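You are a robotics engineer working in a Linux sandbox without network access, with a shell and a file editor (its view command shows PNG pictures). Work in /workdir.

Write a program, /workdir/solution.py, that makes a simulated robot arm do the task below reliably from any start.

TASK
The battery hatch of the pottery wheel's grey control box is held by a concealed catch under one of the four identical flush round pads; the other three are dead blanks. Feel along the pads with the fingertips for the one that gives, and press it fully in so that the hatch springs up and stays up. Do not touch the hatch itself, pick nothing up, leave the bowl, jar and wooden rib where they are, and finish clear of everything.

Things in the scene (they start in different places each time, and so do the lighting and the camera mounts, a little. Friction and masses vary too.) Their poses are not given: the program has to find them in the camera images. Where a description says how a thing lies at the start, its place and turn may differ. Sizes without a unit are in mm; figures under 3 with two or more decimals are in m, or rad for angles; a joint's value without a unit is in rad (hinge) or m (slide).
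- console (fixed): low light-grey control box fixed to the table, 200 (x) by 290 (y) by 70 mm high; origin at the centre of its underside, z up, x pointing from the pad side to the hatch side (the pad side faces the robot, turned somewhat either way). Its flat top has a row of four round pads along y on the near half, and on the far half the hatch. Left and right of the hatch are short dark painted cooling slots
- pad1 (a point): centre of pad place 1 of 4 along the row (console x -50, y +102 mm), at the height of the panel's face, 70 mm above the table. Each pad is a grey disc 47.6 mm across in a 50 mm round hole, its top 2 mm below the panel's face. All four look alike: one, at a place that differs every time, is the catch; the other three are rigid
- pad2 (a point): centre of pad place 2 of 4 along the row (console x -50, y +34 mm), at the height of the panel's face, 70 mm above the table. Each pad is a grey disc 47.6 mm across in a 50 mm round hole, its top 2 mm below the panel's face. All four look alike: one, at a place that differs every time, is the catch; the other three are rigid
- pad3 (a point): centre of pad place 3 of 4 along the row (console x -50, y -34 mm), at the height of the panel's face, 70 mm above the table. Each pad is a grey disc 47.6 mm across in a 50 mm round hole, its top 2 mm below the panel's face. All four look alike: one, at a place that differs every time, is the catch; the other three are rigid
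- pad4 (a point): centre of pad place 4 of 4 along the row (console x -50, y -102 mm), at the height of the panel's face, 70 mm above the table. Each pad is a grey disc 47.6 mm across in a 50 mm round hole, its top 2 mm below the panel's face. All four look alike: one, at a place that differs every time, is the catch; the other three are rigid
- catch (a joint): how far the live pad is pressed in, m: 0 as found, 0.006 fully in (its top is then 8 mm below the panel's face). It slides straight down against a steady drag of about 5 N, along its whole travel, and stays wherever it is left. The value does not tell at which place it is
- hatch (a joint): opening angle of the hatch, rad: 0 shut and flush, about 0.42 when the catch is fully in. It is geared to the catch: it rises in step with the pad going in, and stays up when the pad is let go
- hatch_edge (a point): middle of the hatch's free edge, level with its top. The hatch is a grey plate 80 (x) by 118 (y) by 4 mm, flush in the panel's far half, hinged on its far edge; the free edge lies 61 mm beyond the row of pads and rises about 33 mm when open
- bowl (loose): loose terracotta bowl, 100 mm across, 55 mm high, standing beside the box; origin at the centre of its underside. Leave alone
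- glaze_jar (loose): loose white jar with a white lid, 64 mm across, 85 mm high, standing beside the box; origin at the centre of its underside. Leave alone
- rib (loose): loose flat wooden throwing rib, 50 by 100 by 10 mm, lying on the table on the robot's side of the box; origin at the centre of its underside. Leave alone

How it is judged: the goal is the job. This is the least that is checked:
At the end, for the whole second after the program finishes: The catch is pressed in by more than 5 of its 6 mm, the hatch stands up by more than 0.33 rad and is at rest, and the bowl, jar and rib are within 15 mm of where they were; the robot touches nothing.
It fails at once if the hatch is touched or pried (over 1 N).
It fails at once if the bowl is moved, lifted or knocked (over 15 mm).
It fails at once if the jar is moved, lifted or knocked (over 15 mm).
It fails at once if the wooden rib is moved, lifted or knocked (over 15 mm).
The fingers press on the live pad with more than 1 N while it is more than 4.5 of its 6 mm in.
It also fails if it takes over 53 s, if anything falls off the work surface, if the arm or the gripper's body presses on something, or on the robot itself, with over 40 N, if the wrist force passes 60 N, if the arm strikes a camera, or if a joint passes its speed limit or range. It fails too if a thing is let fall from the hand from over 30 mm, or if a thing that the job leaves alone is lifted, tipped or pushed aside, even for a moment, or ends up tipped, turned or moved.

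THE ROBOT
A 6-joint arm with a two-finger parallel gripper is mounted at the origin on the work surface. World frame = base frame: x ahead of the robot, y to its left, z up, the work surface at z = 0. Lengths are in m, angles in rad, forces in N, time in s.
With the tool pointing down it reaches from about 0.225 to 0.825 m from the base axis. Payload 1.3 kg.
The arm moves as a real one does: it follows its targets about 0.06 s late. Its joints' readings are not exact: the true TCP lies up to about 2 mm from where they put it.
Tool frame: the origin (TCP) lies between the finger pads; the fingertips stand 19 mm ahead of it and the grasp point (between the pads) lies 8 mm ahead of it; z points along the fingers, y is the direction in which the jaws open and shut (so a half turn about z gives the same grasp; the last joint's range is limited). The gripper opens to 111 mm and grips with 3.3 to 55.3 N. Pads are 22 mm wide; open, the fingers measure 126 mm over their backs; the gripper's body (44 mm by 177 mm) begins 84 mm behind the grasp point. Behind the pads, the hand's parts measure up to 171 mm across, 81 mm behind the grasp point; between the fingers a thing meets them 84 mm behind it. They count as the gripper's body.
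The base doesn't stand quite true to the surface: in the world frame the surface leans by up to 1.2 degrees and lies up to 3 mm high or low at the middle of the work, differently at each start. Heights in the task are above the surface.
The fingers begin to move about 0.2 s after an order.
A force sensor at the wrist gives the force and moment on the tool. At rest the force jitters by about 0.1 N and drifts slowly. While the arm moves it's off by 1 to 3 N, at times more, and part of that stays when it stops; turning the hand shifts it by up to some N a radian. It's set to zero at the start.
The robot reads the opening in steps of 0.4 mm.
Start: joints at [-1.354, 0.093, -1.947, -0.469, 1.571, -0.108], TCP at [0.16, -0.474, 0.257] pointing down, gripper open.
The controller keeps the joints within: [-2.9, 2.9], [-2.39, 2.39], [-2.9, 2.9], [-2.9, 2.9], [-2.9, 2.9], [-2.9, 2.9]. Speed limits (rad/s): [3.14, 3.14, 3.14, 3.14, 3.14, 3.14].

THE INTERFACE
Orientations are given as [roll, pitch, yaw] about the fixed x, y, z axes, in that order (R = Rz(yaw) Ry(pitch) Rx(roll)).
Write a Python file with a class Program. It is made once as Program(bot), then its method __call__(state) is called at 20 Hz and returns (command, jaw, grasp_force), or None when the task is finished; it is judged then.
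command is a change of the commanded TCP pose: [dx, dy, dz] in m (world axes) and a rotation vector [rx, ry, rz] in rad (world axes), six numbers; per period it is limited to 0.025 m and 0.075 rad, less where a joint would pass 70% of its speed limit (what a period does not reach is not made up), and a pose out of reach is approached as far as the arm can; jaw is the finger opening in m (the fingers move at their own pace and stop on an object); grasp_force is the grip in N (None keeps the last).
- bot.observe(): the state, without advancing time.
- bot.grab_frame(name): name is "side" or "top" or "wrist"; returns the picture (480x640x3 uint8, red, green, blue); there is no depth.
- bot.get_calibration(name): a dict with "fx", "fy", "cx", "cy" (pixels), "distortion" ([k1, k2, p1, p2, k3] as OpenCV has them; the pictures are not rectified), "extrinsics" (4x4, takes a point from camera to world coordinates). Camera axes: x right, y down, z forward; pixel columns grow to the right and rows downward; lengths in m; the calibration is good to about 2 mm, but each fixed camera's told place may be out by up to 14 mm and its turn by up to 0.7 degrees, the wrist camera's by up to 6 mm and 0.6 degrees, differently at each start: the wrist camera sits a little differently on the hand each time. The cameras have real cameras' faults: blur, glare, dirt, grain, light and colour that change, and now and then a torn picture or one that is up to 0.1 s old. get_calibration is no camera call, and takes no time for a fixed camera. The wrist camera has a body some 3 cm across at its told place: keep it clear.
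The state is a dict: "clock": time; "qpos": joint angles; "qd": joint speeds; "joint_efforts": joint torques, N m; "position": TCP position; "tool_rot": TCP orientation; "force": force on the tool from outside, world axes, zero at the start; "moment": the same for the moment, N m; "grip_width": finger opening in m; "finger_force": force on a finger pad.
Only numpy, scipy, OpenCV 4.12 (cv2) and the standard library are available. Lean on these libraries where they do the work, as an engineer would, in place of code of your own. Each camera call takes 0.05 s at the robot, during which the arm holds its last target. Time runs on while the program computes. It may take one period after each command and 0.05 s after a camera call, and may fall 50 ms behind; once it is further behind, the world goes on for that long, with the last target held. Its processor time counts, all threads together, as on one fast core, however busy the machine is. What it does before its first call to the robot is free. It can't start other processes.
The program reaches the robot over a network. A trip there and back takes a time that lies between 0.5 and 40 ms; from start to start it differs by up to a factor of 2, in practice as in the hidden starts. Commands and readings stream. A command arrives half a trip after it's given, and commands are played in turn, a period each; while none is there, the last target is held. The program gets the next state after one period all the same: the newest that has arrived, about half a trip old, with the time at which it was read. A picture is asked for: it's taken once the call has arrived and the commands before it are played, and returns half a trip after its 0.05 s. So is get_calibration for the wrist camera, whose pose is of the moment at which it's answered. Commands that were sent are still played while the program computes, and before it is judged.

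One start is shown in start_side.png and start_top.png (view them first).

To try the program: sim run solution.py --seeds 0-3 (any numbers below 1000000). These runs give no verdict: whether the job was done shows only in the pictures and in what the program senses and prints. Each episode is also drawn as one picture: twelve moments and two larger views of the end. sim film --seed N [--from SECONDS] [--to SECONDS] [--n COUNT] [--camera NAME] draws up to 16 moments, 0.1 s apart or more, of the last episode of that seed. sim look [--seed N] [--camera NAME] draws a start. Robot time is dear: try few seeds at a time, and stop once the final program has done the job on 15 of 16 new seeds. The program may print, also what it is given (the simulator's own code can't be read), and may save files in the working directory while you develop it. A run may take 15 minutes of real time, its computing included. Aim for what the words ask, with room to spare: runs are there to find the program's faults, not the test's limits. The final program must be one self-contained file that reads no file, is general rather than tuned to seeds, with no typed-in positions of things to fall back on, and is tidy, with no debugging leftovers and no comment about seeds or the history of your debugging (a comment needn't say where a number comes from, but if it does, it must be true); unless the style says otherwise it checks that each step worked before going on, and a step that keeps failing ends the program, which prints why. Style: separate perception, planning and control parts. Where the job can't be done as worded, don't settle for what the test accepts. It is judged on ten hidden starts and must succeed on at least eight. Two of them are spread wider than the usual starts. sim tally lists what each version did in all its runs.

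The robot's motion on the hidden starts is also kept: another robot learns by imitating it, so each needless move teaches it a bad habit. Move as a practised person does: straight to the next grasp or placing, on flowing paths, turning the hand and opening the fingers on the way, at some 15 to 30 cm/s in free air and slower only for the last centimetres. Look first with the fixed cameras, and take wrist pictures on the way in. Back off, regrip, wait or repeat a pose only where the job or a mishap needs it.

View /workdir/start_side.png

View /workdir/start_top.png

```bash
cd /workdir; ls -la; sim --help; sim run --help; sim look --help; sim film --help; nproc; python3 -c "import cv2,scipy;print(cv2.__version__,scipy.__version__)"
```

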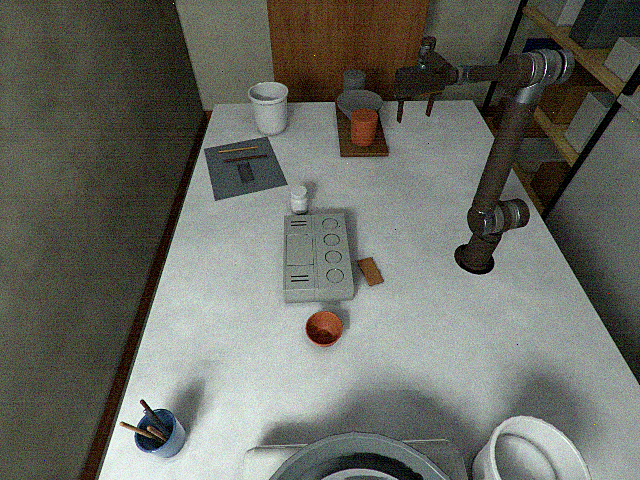

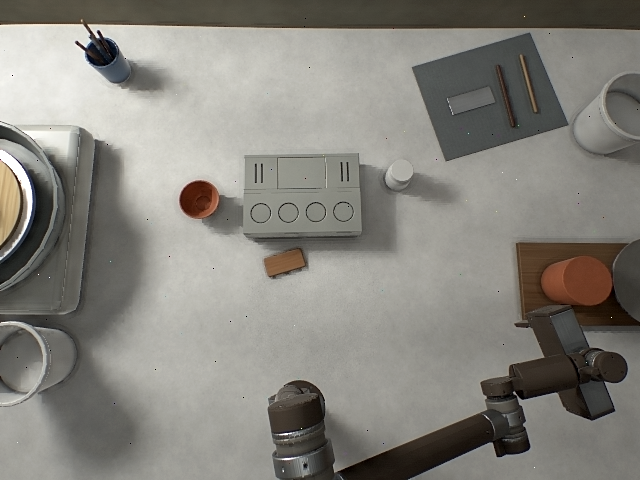

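```text
total 1116
drwxr-xr-x  3 agent agent   4096 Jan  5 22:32 .
drwxr-xr-x 23 root  root    4096 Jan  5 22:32 ..
drwxr-xr-x  2 agent agent   4096 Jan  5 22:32 pics
-rw-r--r--  1 agent agent 737366 Jan  1  1970 start_side.png
-rw-r--r--  1 agent agent 387986 Jan  1  1970 start_top.png
usage: sim [-h] {run,look,film,tally} ...

positional arguments:
  {run,look,film,tally}

options:
  -h, --help            show this help message and exit
usage: sim run [-h] [--seeds SEEDS] [--film] program

positional arguments:
  program

options:
  -h, --help     show this help message and exit
  --seeds SEEDS
  --film
usage: sim look [-h] [--seed SEED] [--camera CAMERA]

options:
  -h, --help       show this help message and exit
  --seed SEED
  --camera CAMERA
usage: sim film [-h] [--seed SEED] [--from START] [--to STOP] [--n N]
                [--camera CAMERA]

options:
  -h, --help       show this help message and exit
  --seed SEED
  --from START
  --to STOP
  --n N
  --camera CAMERA
4
4.12.0 1.16.1
```

```bash
cd /workdir; for s in 1 2 3 4 5 6; do sim look --seed $s --camera top; done; sim look --seed 1 --camera wrist; ls pics; sim tally
```

```text
picture: /workdir/pics/look_1.png
picture: /workdir/pics/look_2.png
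picture: /workdir/pics/look_3.png
picture: /workdir/pics/look_4.png
picture: /workdir/pics/look_5.png
picture: /workdir/pics/look_6.png
picture: /workdir/pics/look_7.png
look_1.png
look_2.png
look_3.png
look_4.png
look_5.png
look_6.png
look_7.png
no runs yet
```

```bash
cd /workdir; python3 -c "
import cv2,numpy as np
I=[cv2.imread(f'pics/look_{i}.png') for i in range(1,8)]
print([i.shape for i in I])
cv2.imwrite('m.png',np.vstack([np.hstack(I[:3]),np.hstack(I[3:6])]))"
```

View /workdir/m.png

View /workdir/pics/look_7.png

```text
[(480, 640, 3), (480, 640, 3), (480, 640, 3), (480, 640, 3), (480, 640, 3), (480, 640, 3), (480, 640, 3)]
```

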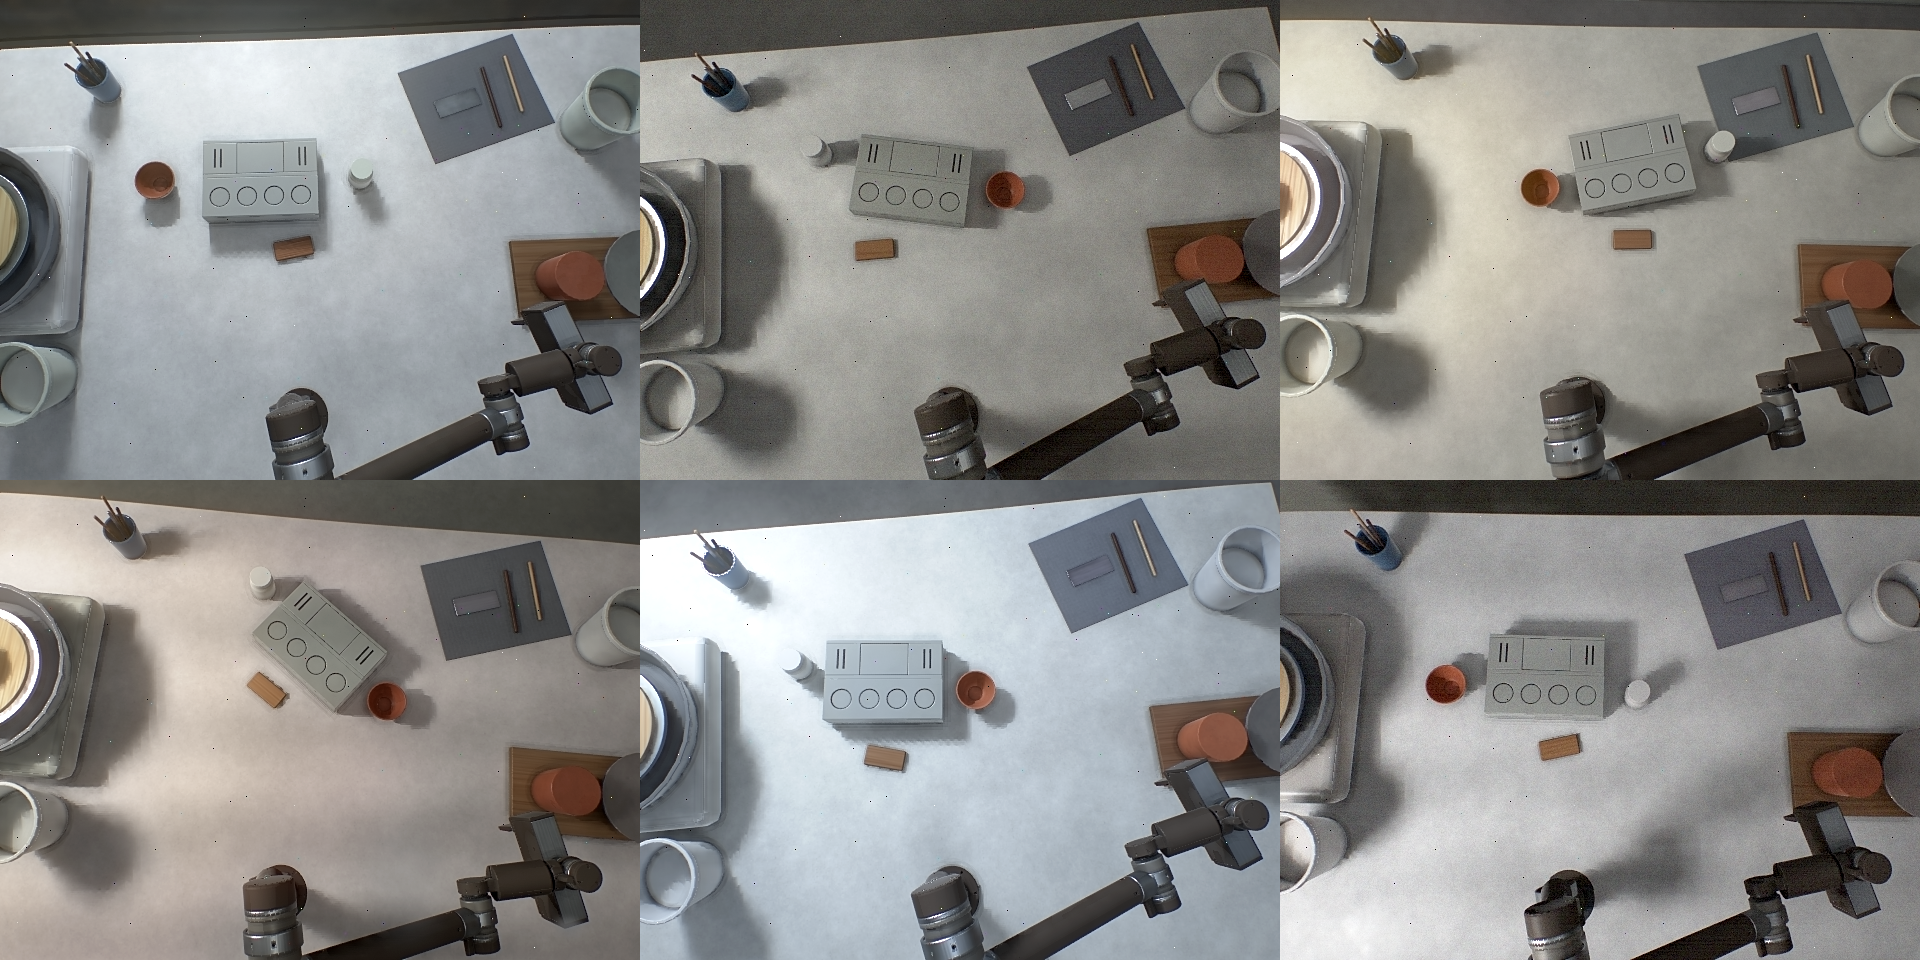

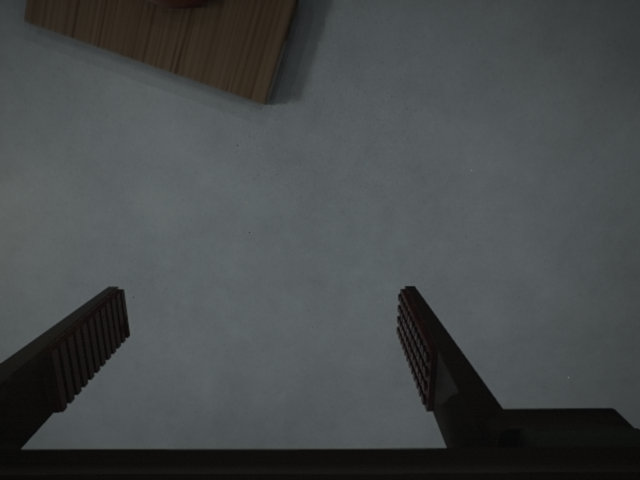

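```bash
cd /workdir; mkdir -p data; cat > snap.py <<'E'
import numpy as np, pickle, glob, time
class Program:
    def __init__(s,bot): s.bot=bot
    def __call__(s,st):
        d={'state':st}
        for n in ('top','side','wrist'):
            d[n]=(s.bot.grab_frame(n),s.bot.get_calibration(n))
        np.set_printoptions(precision=4,suppress=True)
        k=int(d['top'][0].sum())
        pickle.dump(d,open(f'data/snap_{k}.pkl','wb'))
        print(k)
        return None
E
sim run snap.py --seeds 1-6; ls data; python3 -c "
import pickle,glob,numpy as np
np.set_printoptions(precision=4,suppress=True)
for f in sorted(glob.glob('data/snap*'))[:2]:
    d=pickle.load(open(f,'rb'));print(d['state'])
    for n in ('top','side','wrist'):print(n,d[n][1])
"
```

```text
seed 1: ran (1.59 s)
  peaks (forces smoothed over 0.04 s; joint_speed as a share of its limit): {'wrist_N': 0.52, 'joint_speed': 0.01}
  printed:
    134653254
seed 2: ran (1.58 s)
  peaks (forces smoothed over 0.04 s; joint_speed as a share of its limit): {'wrist_N': 1.84, 'joint_speed': 0.02}
  printed:
    105378783
seed 3: ran (1.55 s)
  peaks (forces smoothed over 0.04 s; joint_speed as a share of its limit): {'wrist_N': 1.86, 'joint_speed': 0.02}
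  printed:
    122783566
seed 4: ran (1.61 s)
  peaks (forces smoothed over 0.04 s; joint_speed as a share of its limit): {'wrist_N': 1.8, 'joint_speed': 0.02}
  printed:
    119243440
seed 5: ran (1.55 s)
  peaks (forces smoothed over 0.04 s; joint_speed as a share of its limit): {'wrist_N': 1.9, 'joint_speed': 0.02}
  printed:
    153166913
seed 6: ran (1.61 s)
  peaks (forces smoothed over 0.04 s; joint_speed as a share of its limit): {'wrist_N': 0.54, 'joint_speed': 0.01}
  printed:
    117704486
6 run
snap_105378783.pkl
snap_117704486.pkl
snap_119243440.pkl
snap_122783566.pkl
snap_134653254.pkl
snap_153166913.pkl
{'clock': 0.0, 'qpos': array([-1.3493,  0.1039, -1.9539, -0.4595,  1.5763, -0.1076]), 'qd': array([ 0.0042, -0.0389,  0.0509, -0.0616,  0.0005, -0.002 ]), 'joint_efforts': array([ -0.065 , -10.4922,   8.1729,  -1.8596,  -0.0059,  -0.024 ]), 'position': array([ 0.1618, -0.4691,  0.2474]), 'tool_rot': array([-3.1332,  0.0269, -1.2417]), 'force': array([0., 0., 0.]), 'moment': array([-0.0002,  0.0019,  0.0015]), 'finger_force': 0.0, 'grip_width': 0.111168}
top {'fx': 492.0, 'fy': 492.0, 'cx': 319.6, 'cy': 209.0, 'distortion': array([ 0.16, -0.22,  0.  ,  0.  ,  0.  ]), 'extrinsics': array([[-0.1015, -0.9718,  0.2126,  0.2346],
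       [-0.9947,  0.1022, -0.008 , -0.0583],
       [-0.014 , -0.2123, -0.9771,  1.2835],
       [ 0.    ,  0.    ,  0.    ,  1.    ]])}
side {'fx': 366.18, 'fy': 366.23, 'cx': 321.49, 'cy': 235.12, 'distortion': array([-0.033 ,  0.0374,  0.0003, -0.0001, -0.013 ]), 'extrinsics': array([[-0.9999,  0.0136, -0.0043,  0.5186],
       [ 0.0131,  0.7579, -0.6522,  0.7035],
       [-0.0056, -0.6522, -0.758 ,  0.9592],
       [ 0.    ,  0.    ,  0.    ,  1.    ]])}
wrist {'fx': 433.75, 'fy': 433.13, 'cx': 319.57, 'cy': 234.87, 'distortion': array([-0.0549,  0.062 ,  0.0002, -0.    , -0.021 ]), 'extrinsics': array([[-0.9464, -0.3116, -0.0849,  0.1664],
       [-0.3228,  0.9049,  0.2776, -0.5502],
       [-0.0097,  0.2901, -0.9569,  0.3895],
       [ 0.    ,  0.    ,  0.    ,  1.    ]])}
{'clock': 0.0, 'qpos': array([-1.3579,  0.1043, -1.9483, -0.4589,  1.5651, -0.1076]), 'qd': array([ 0.0014, -0.0117,  0.0279, -0.0339,  0.0214,  0.0016]), 'joint_efforts': array([  0.1417, -10.6225,  11.5411,  -1.83  ,   0.032 ,   0.0149]), 'position': array([ 0.156 , -0.4729,  0.2497]), 'tool_rot': array([ 3.1384,  0.0234, -1.2503]), 'force': array([0., 0., 0.]), 'moment': array([ 0.0019, -0.0105,  0.0072]), 'finger_force': 0.0, 'grip_width': 0.111168}
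top {'fx': 492.0, 'fy': 492.0, 'cx': 319.6, 'cy': 209.0, 'distortion': array([ 0.16, -0.22,  0.  ,  0.  ,  0.  ]), 'extrinsics': array([[ 0.0158, -0.9842,  0.1764,  0.2766],
       [-0.9999, -0.0163, -0.0015, -0.0728],
       [ 0.0043, -0.1764, -0.9843,  1.274 ],
       [ 0.    ,  0.    ,  0.    ,  1.    ]])}
side {'fx': 366.18, 'fy': 366.23, 'cx': 321.49, 'cy': 235.12, 'distortion': array([-0.033 ,  0.0374,  0.0003, -0.0001, -0.013 ]), 'extrinsics': array([[-0.9984,  0.0198, -0.0521,  0.5339],
       [ 0.0498,  0.7358, -0.6754,  0.6992],
       [ 0.025 , -0.677 , -0.7356,  0.9344],
       [ 0.    ,  0.    ,  0.    ,  1.    ]])}
wrist {'fx': 433.75, 'fy': 433.13, 'cx': 319.57, 'cy': 234.87, 'distortion': array([-0.0549,  0.062 ,  0.0002, -0.    , -0.021 ]), 'extrinsics': array([[-0.9491, -0.3015, -0.0916,  0.1614],
       [-0.3151,  0.9103,  0.2685, -0.5532],
       [ 0.0025,  0.2837, -0.9589,  0.3937],
       [ 0.    ,  0.    ,  0.    ,  1.    ]])}
```

```bash
cd /workdir; python3 -c "
import pickle,glob,numpy as np,cv2
from scipy.spatial.transform import Rotation as R
np.set_printoptions(precision=4,suppress=True)
I=[]
for f in sorted(glob.glob('data/snap*')):
    d=pickle.load(open(f,'rb'));s=d['state']
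    T=np.eye(4);T[:3,:3]=R.from_euler('xyz',s['tool_rot']).as_matrix();T[:3,3]=s['position']
    print(s['position'],s['tool_rot']);print((np.linalg.inv(T)@d['wrist'][1]['extrinsics'])[:3])
    I.append(d['side'][0][...,::-1])
cv2.imwrite('m.png',np.vstack([np.hstack(I[:3]),np.hstack(I[3:6])]))
"
```

View /workdir/m.png

```text
[ 0.1618 -0.4691  0.2474] [-3.1332  0.0269 -1.2417]
[[-0.0002 -0.9644 -0.2643  0.0744]
 [ 1.      0.0002 -0.0013  0.0206]
 [ 0.0013 -0.2643  0.9644 -0.1443]]
[ 0.156  -0.4729  0.2497] [ 3.1384  0.0234 -1.2503]
[[-0.0001 -0.9653 -0.2611  0.0746]
 [ 1.      0.0002 -0.0008  0.0206]
 [ 0.0008 -0.2611  0.9653 -0.1458]]
[ 0.1555 -0.4709  0.2474] [ 3.1388  0.0281 -1.2503]
[[-0.     -0.9653 -0.2613  0.0745]
 [ 1.      0.0002 -0.0009  0.0205]
 [ 0.001  -0.2613  0.9653 -0.1456]]
[ 0.162  -0.4691  0.2474] [-3.1328  0.0268 -1.2415]
[[-0.0002 -0.9641 -0.2657  0.0743]
 [ 1.      0.0001 -0.0013  0.0207]
 [ 0.0013 -0.2657  0.9641 -0.1437]]
[ 0.1559 -0.4728  0.2497] [ 3.1381  0.0235 -1.2502]
[[-0.0002 -0.9651 -0.2617  0.0745]
 [ 1.      0.0001 -0.001   0.0206]
 [ 0.0009 -0.2617  0.9651 -0.1455]]
[ 0.1616 -0.4692  0.2475] [-3.1335  0.0267 -1.242 ]
[[ 0.0002 -0.964  -0.2659  0.0743]
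 [ 1.      0.0006 -0.0013  0.0204]
 [ 0.0014 -0.2659  0.964  -0.1436]]
```

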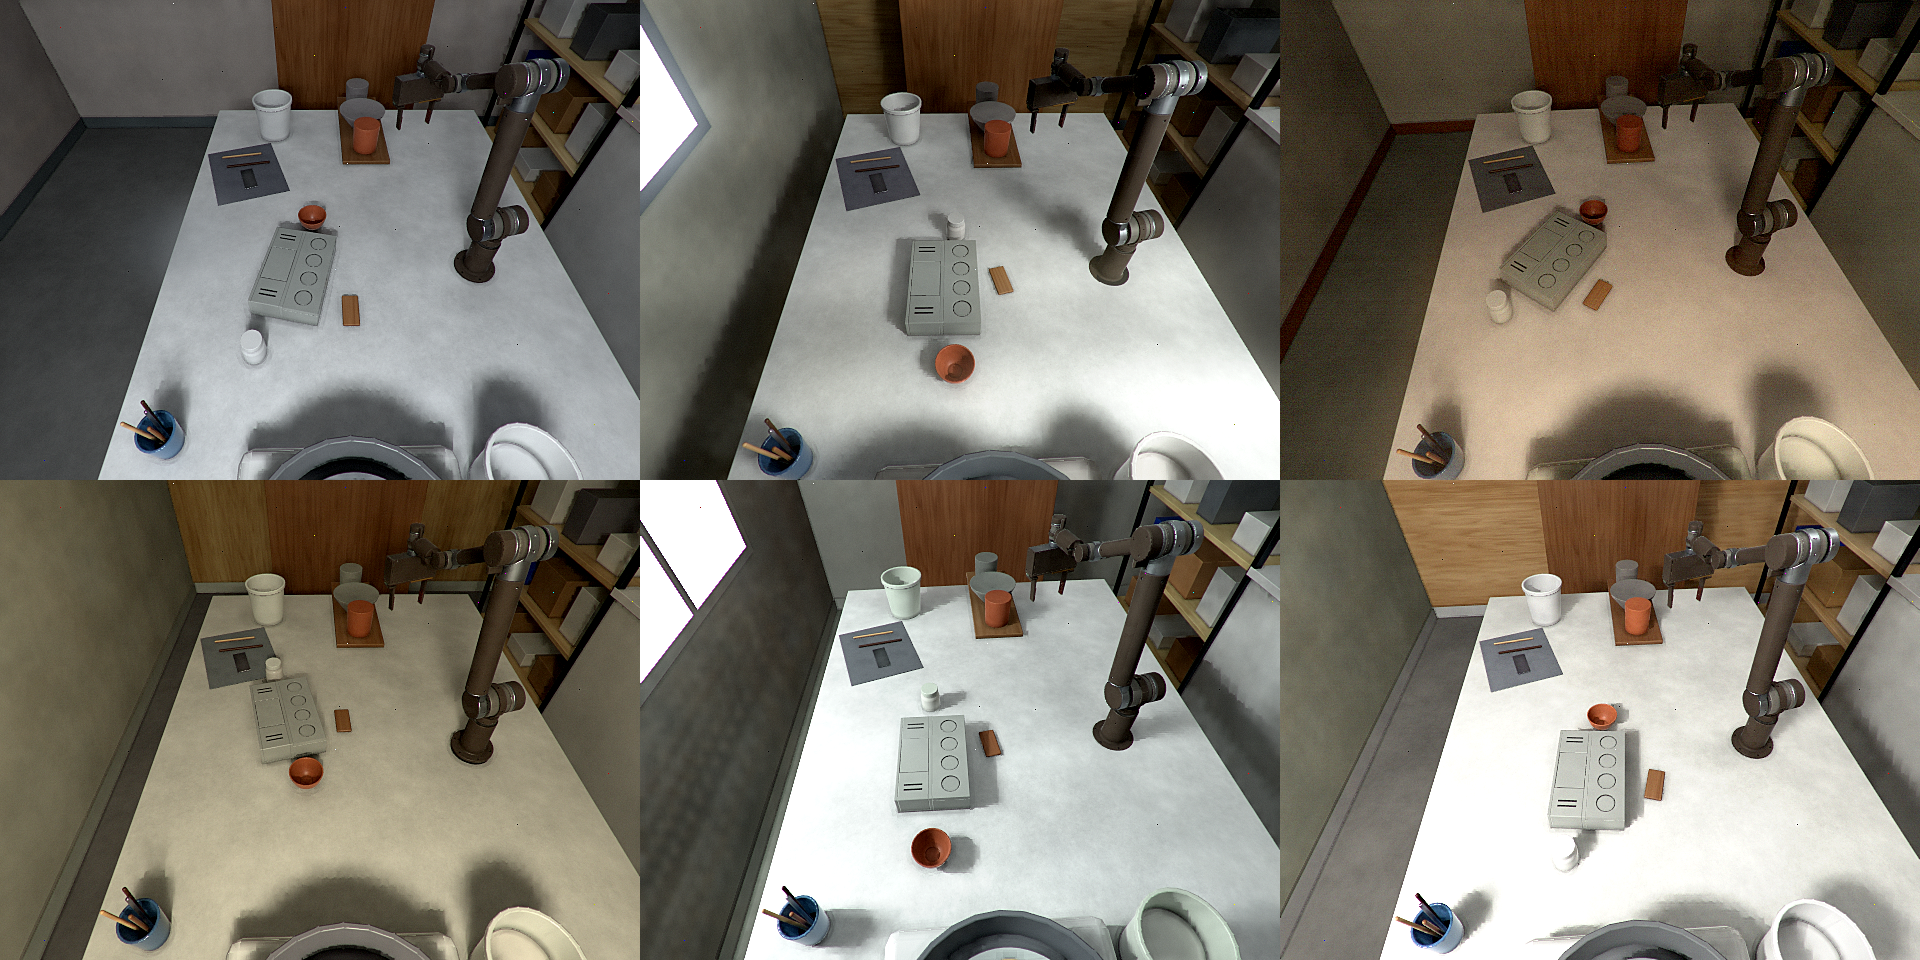

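```bash
cd /workdir; cat > perc.py <<'E'
import cv2, numpy as np
from scipy import ndimage
PANEL_HEIGHT=0.07
PAD_OFFSETS=np.array([-0.102,-0.034,0.034,0.102])
RING_RADIUS=0.0244
class PlanView:
    def __init__(s,image,cal,centre,half,step):
        s.step=step; s.origin=np.array([centre[0]-half[0],centre[1]-half[1],centre[2]])
        pose=np.asarray(cal['extrinsics']); s.eye=pose[:3,3]
        K=np.array([[cal['fx'],0,cal['cx']],[0,cal['fy'],cal['cy']],[0,0,1]])
        H=pose[:3,:3].T@np.column_stack([[0,step,0],[step,0,0],s.origin-s.eye])
        size=(int(2*half[1]/step)+1,int(2*half[0]/step)+1)
        u,v=cv2.initUndistortRectifyMap(K,np.asarray(cal['distortion']),np.linalg.inv(H),np.eye(3),size,cv2.CV_32FC1)
        g=cv2.cvtColor(image,cv2.COLOR_RGB2GRAY).astype(np.float32)
        s.grey=cv2.remap(g,u,v,cv2.INTER_LINEAR)
        sm=cv2.GaussianBlur(s.grey,(0,0),0.7)
        k=2*int(0.005/step)+1
        bg=cv2.morphologyEx(sm,cv2.MORPH_CLOSE,np.ones((k,k),np.uint8))
        s.lines=np.minimum((bg-sm)/(bg+10),0.25)
    def ringscore(s,w):
        n=int((RING_RADIUS+4*w)/s.step); r=np.hypot(*np.mgrid[-n:n+1,-n:n+1])*s.step-RING_RADIUS
        a=np.exp(-.5*(r/w)**2); b=(r<4*w)*1.
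        return cv2.filter2D(s.lines,-1,(a/a.sum()-b/b.sum()).astype(np.float32))
def find_row(v):
    sc=np.sqrt(np.maximum(v.ringscore(0.002),0)); best=[]
    m=int(0.104/v.step)+1; P=np.pad(sc,m);h,w=sc.shape
    for yaw in np.radians(np.arange(-88,90,2)):
        sh=np.rint(np.outer(PAD_OFFSETS,[-np.sin(yaw),np.cos(yaw)])/v.step).astype(int)+m
        t=np.minimum.reduce([P[i:i+h,j:j+w] for i,j in sh])
        ij=np.unravel_index(t.argmax(),t.shape); best.append((t[ij]**2,yaw,*(v.origin[:2]+np.array(ij)*v.step)))
    best=np.array(sorted(best)[::-1]); b=best[0]
    return b,[x[0] for x in best if abs(x[1]-b[1])>.2][0]
if __name__=='__main__':
    import pickle,glob,time
    np.set_printoptions(precision=4,suppress=True);I=[]
    for f in sorted(glob.glob('data/snap*')):
        d=pickle.load(open(f,'rb'))
        for n in('top','side'):
            t=time.process_time();v=PlanView(*d[n],(0.55,0,0.07),(0.35,0.5),0.002);r=find_row(v);print(n,r,time.process_time()-t)
            I.append(v.lines[::-1,::-1]*1000)
    cv2.imwrite('m.png',np.vstack([np.hstack(I[i:i+4]) for i in(0,4,8)]))
E
python3 perc.py
```

View /workdir/m.png

```text
top (array([ 0.1055, -0.2094,  0.544 ,  0.058 ]), np.float64(0.014516787603497505)) 0.13716685699999998
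side (array([ 0.0678, -0.2443,  0.546 ,  0.072 ]), np.float64(0.014730616472661495)) 0.026879101999999988
top (array([0.1068, 0.    , 0.478 , 0.062 ]), np.float64(0.012940685264766216)) 0.02830502200000007
side (array([ 0.0837, -0.0349,  0.484 ,  0.072 ]), np.float64(0.014229284599423409)) 0.024111587999999906
top (array([ 0.1091, -0.6632,  0.566 , -0.008 ]), np.float64(0.015619875863194466)) 0.024351687999999982
side (array([ 0.0808, -0.6283,  0.576 , -0.002 ]), np.float64(0.014458997175097466)) 0.02553132899999988
top (array([ 0.1037,  0.2094,  0.544 , -0.138 ]), np.float64(0.015108857303857803)) 0.02596823799999992
side (array([ 0.0707,  0.2094,  0.544 , -0.13  ]), np.float64(0.013014975003898144)) 0.02438832599999996
top (array([0.096, 0.   , 0.522, 0.102]), np.float64(0.0162348672747612)) 0.024112705999999928
side (array([0.0884, 0.    , 0.53  , 0.084 ]), np.float64(0.016972212120890617)) 0.023162686999999904
top (array([ 0.0988, -0.1047,  0.476 ,  0.122 ]), np.float64(0.014235490933060646)) 0.02537564800000003
side (array([ 0.0759, -0.0698,  0.476 ,  0.124 ]), np.float64(0.016412043944001198)) 0.025156479999999926
[ WARN:0@0.528] global loadsave.cpp:1063 imwrite_ Unsupported depth image for selected encoder is fallbacked to CV_8U.
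```

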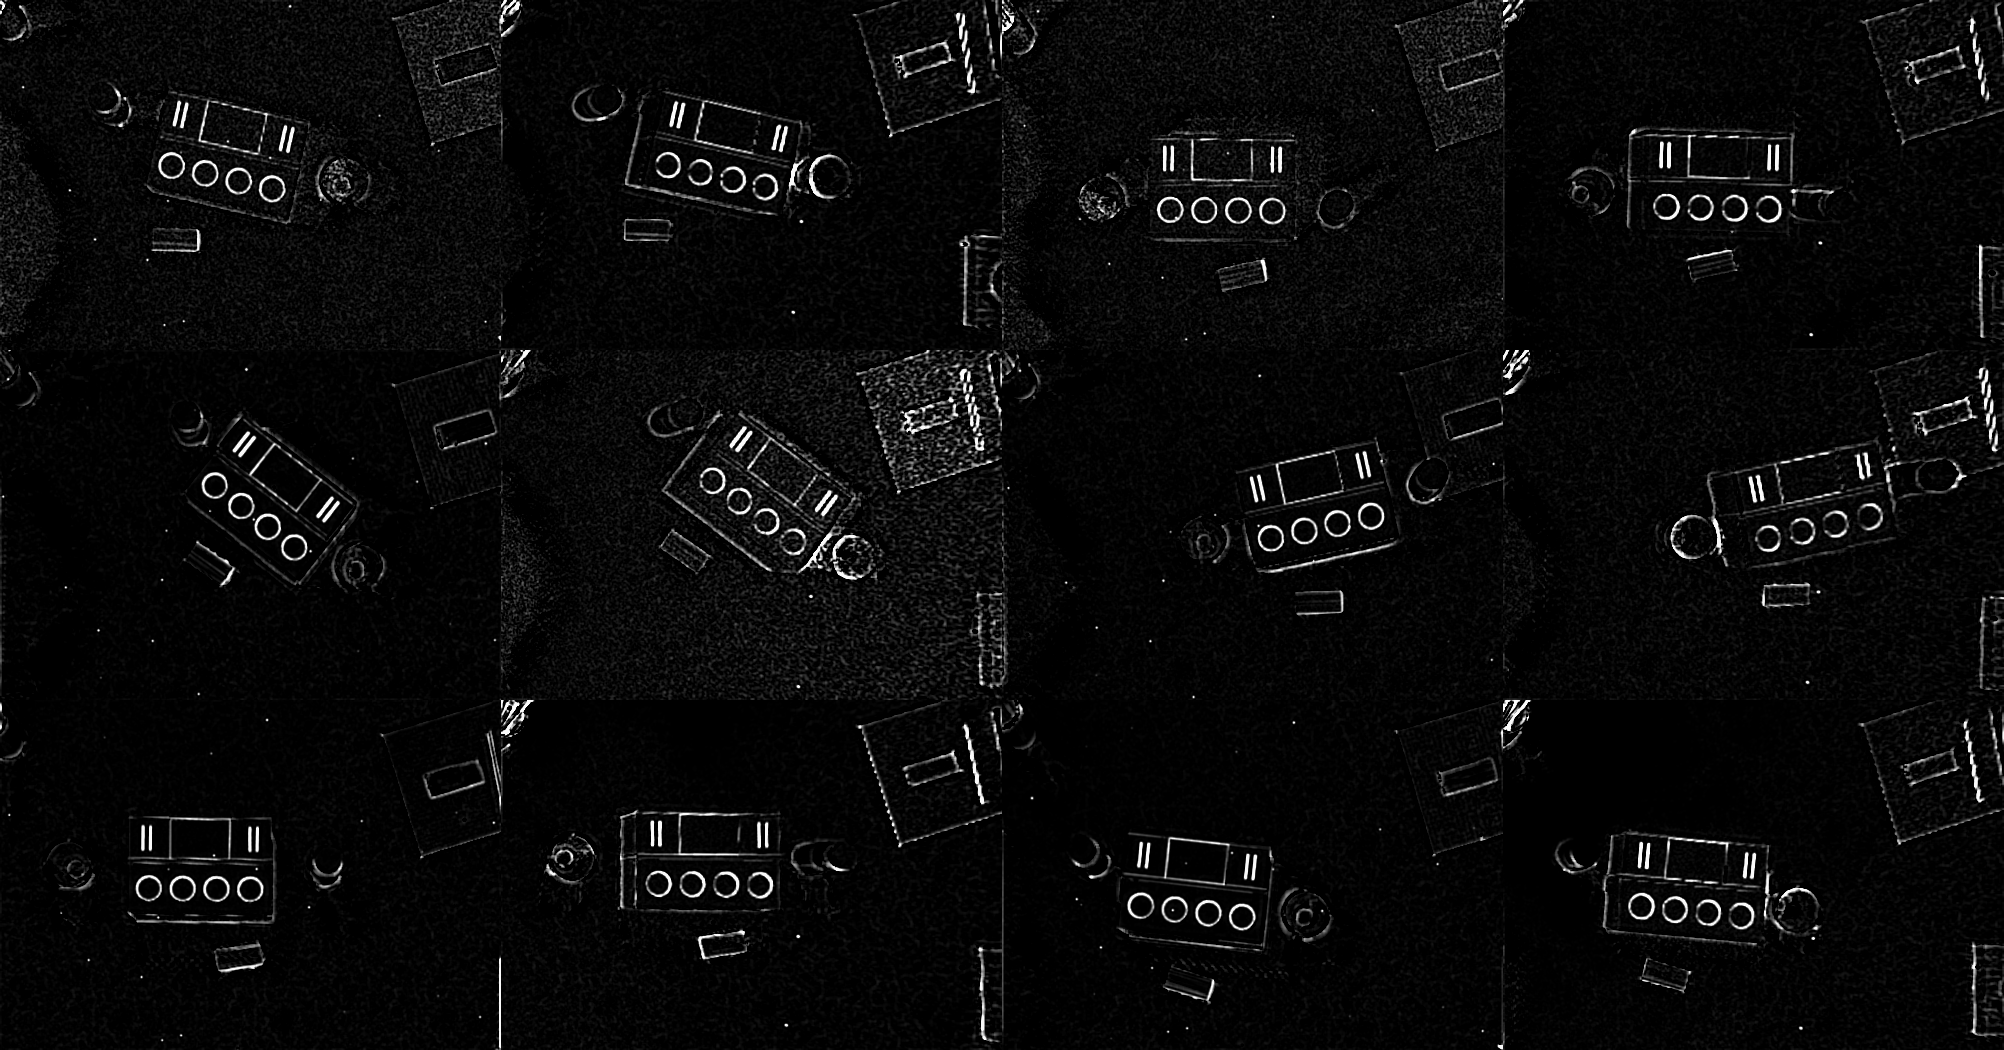

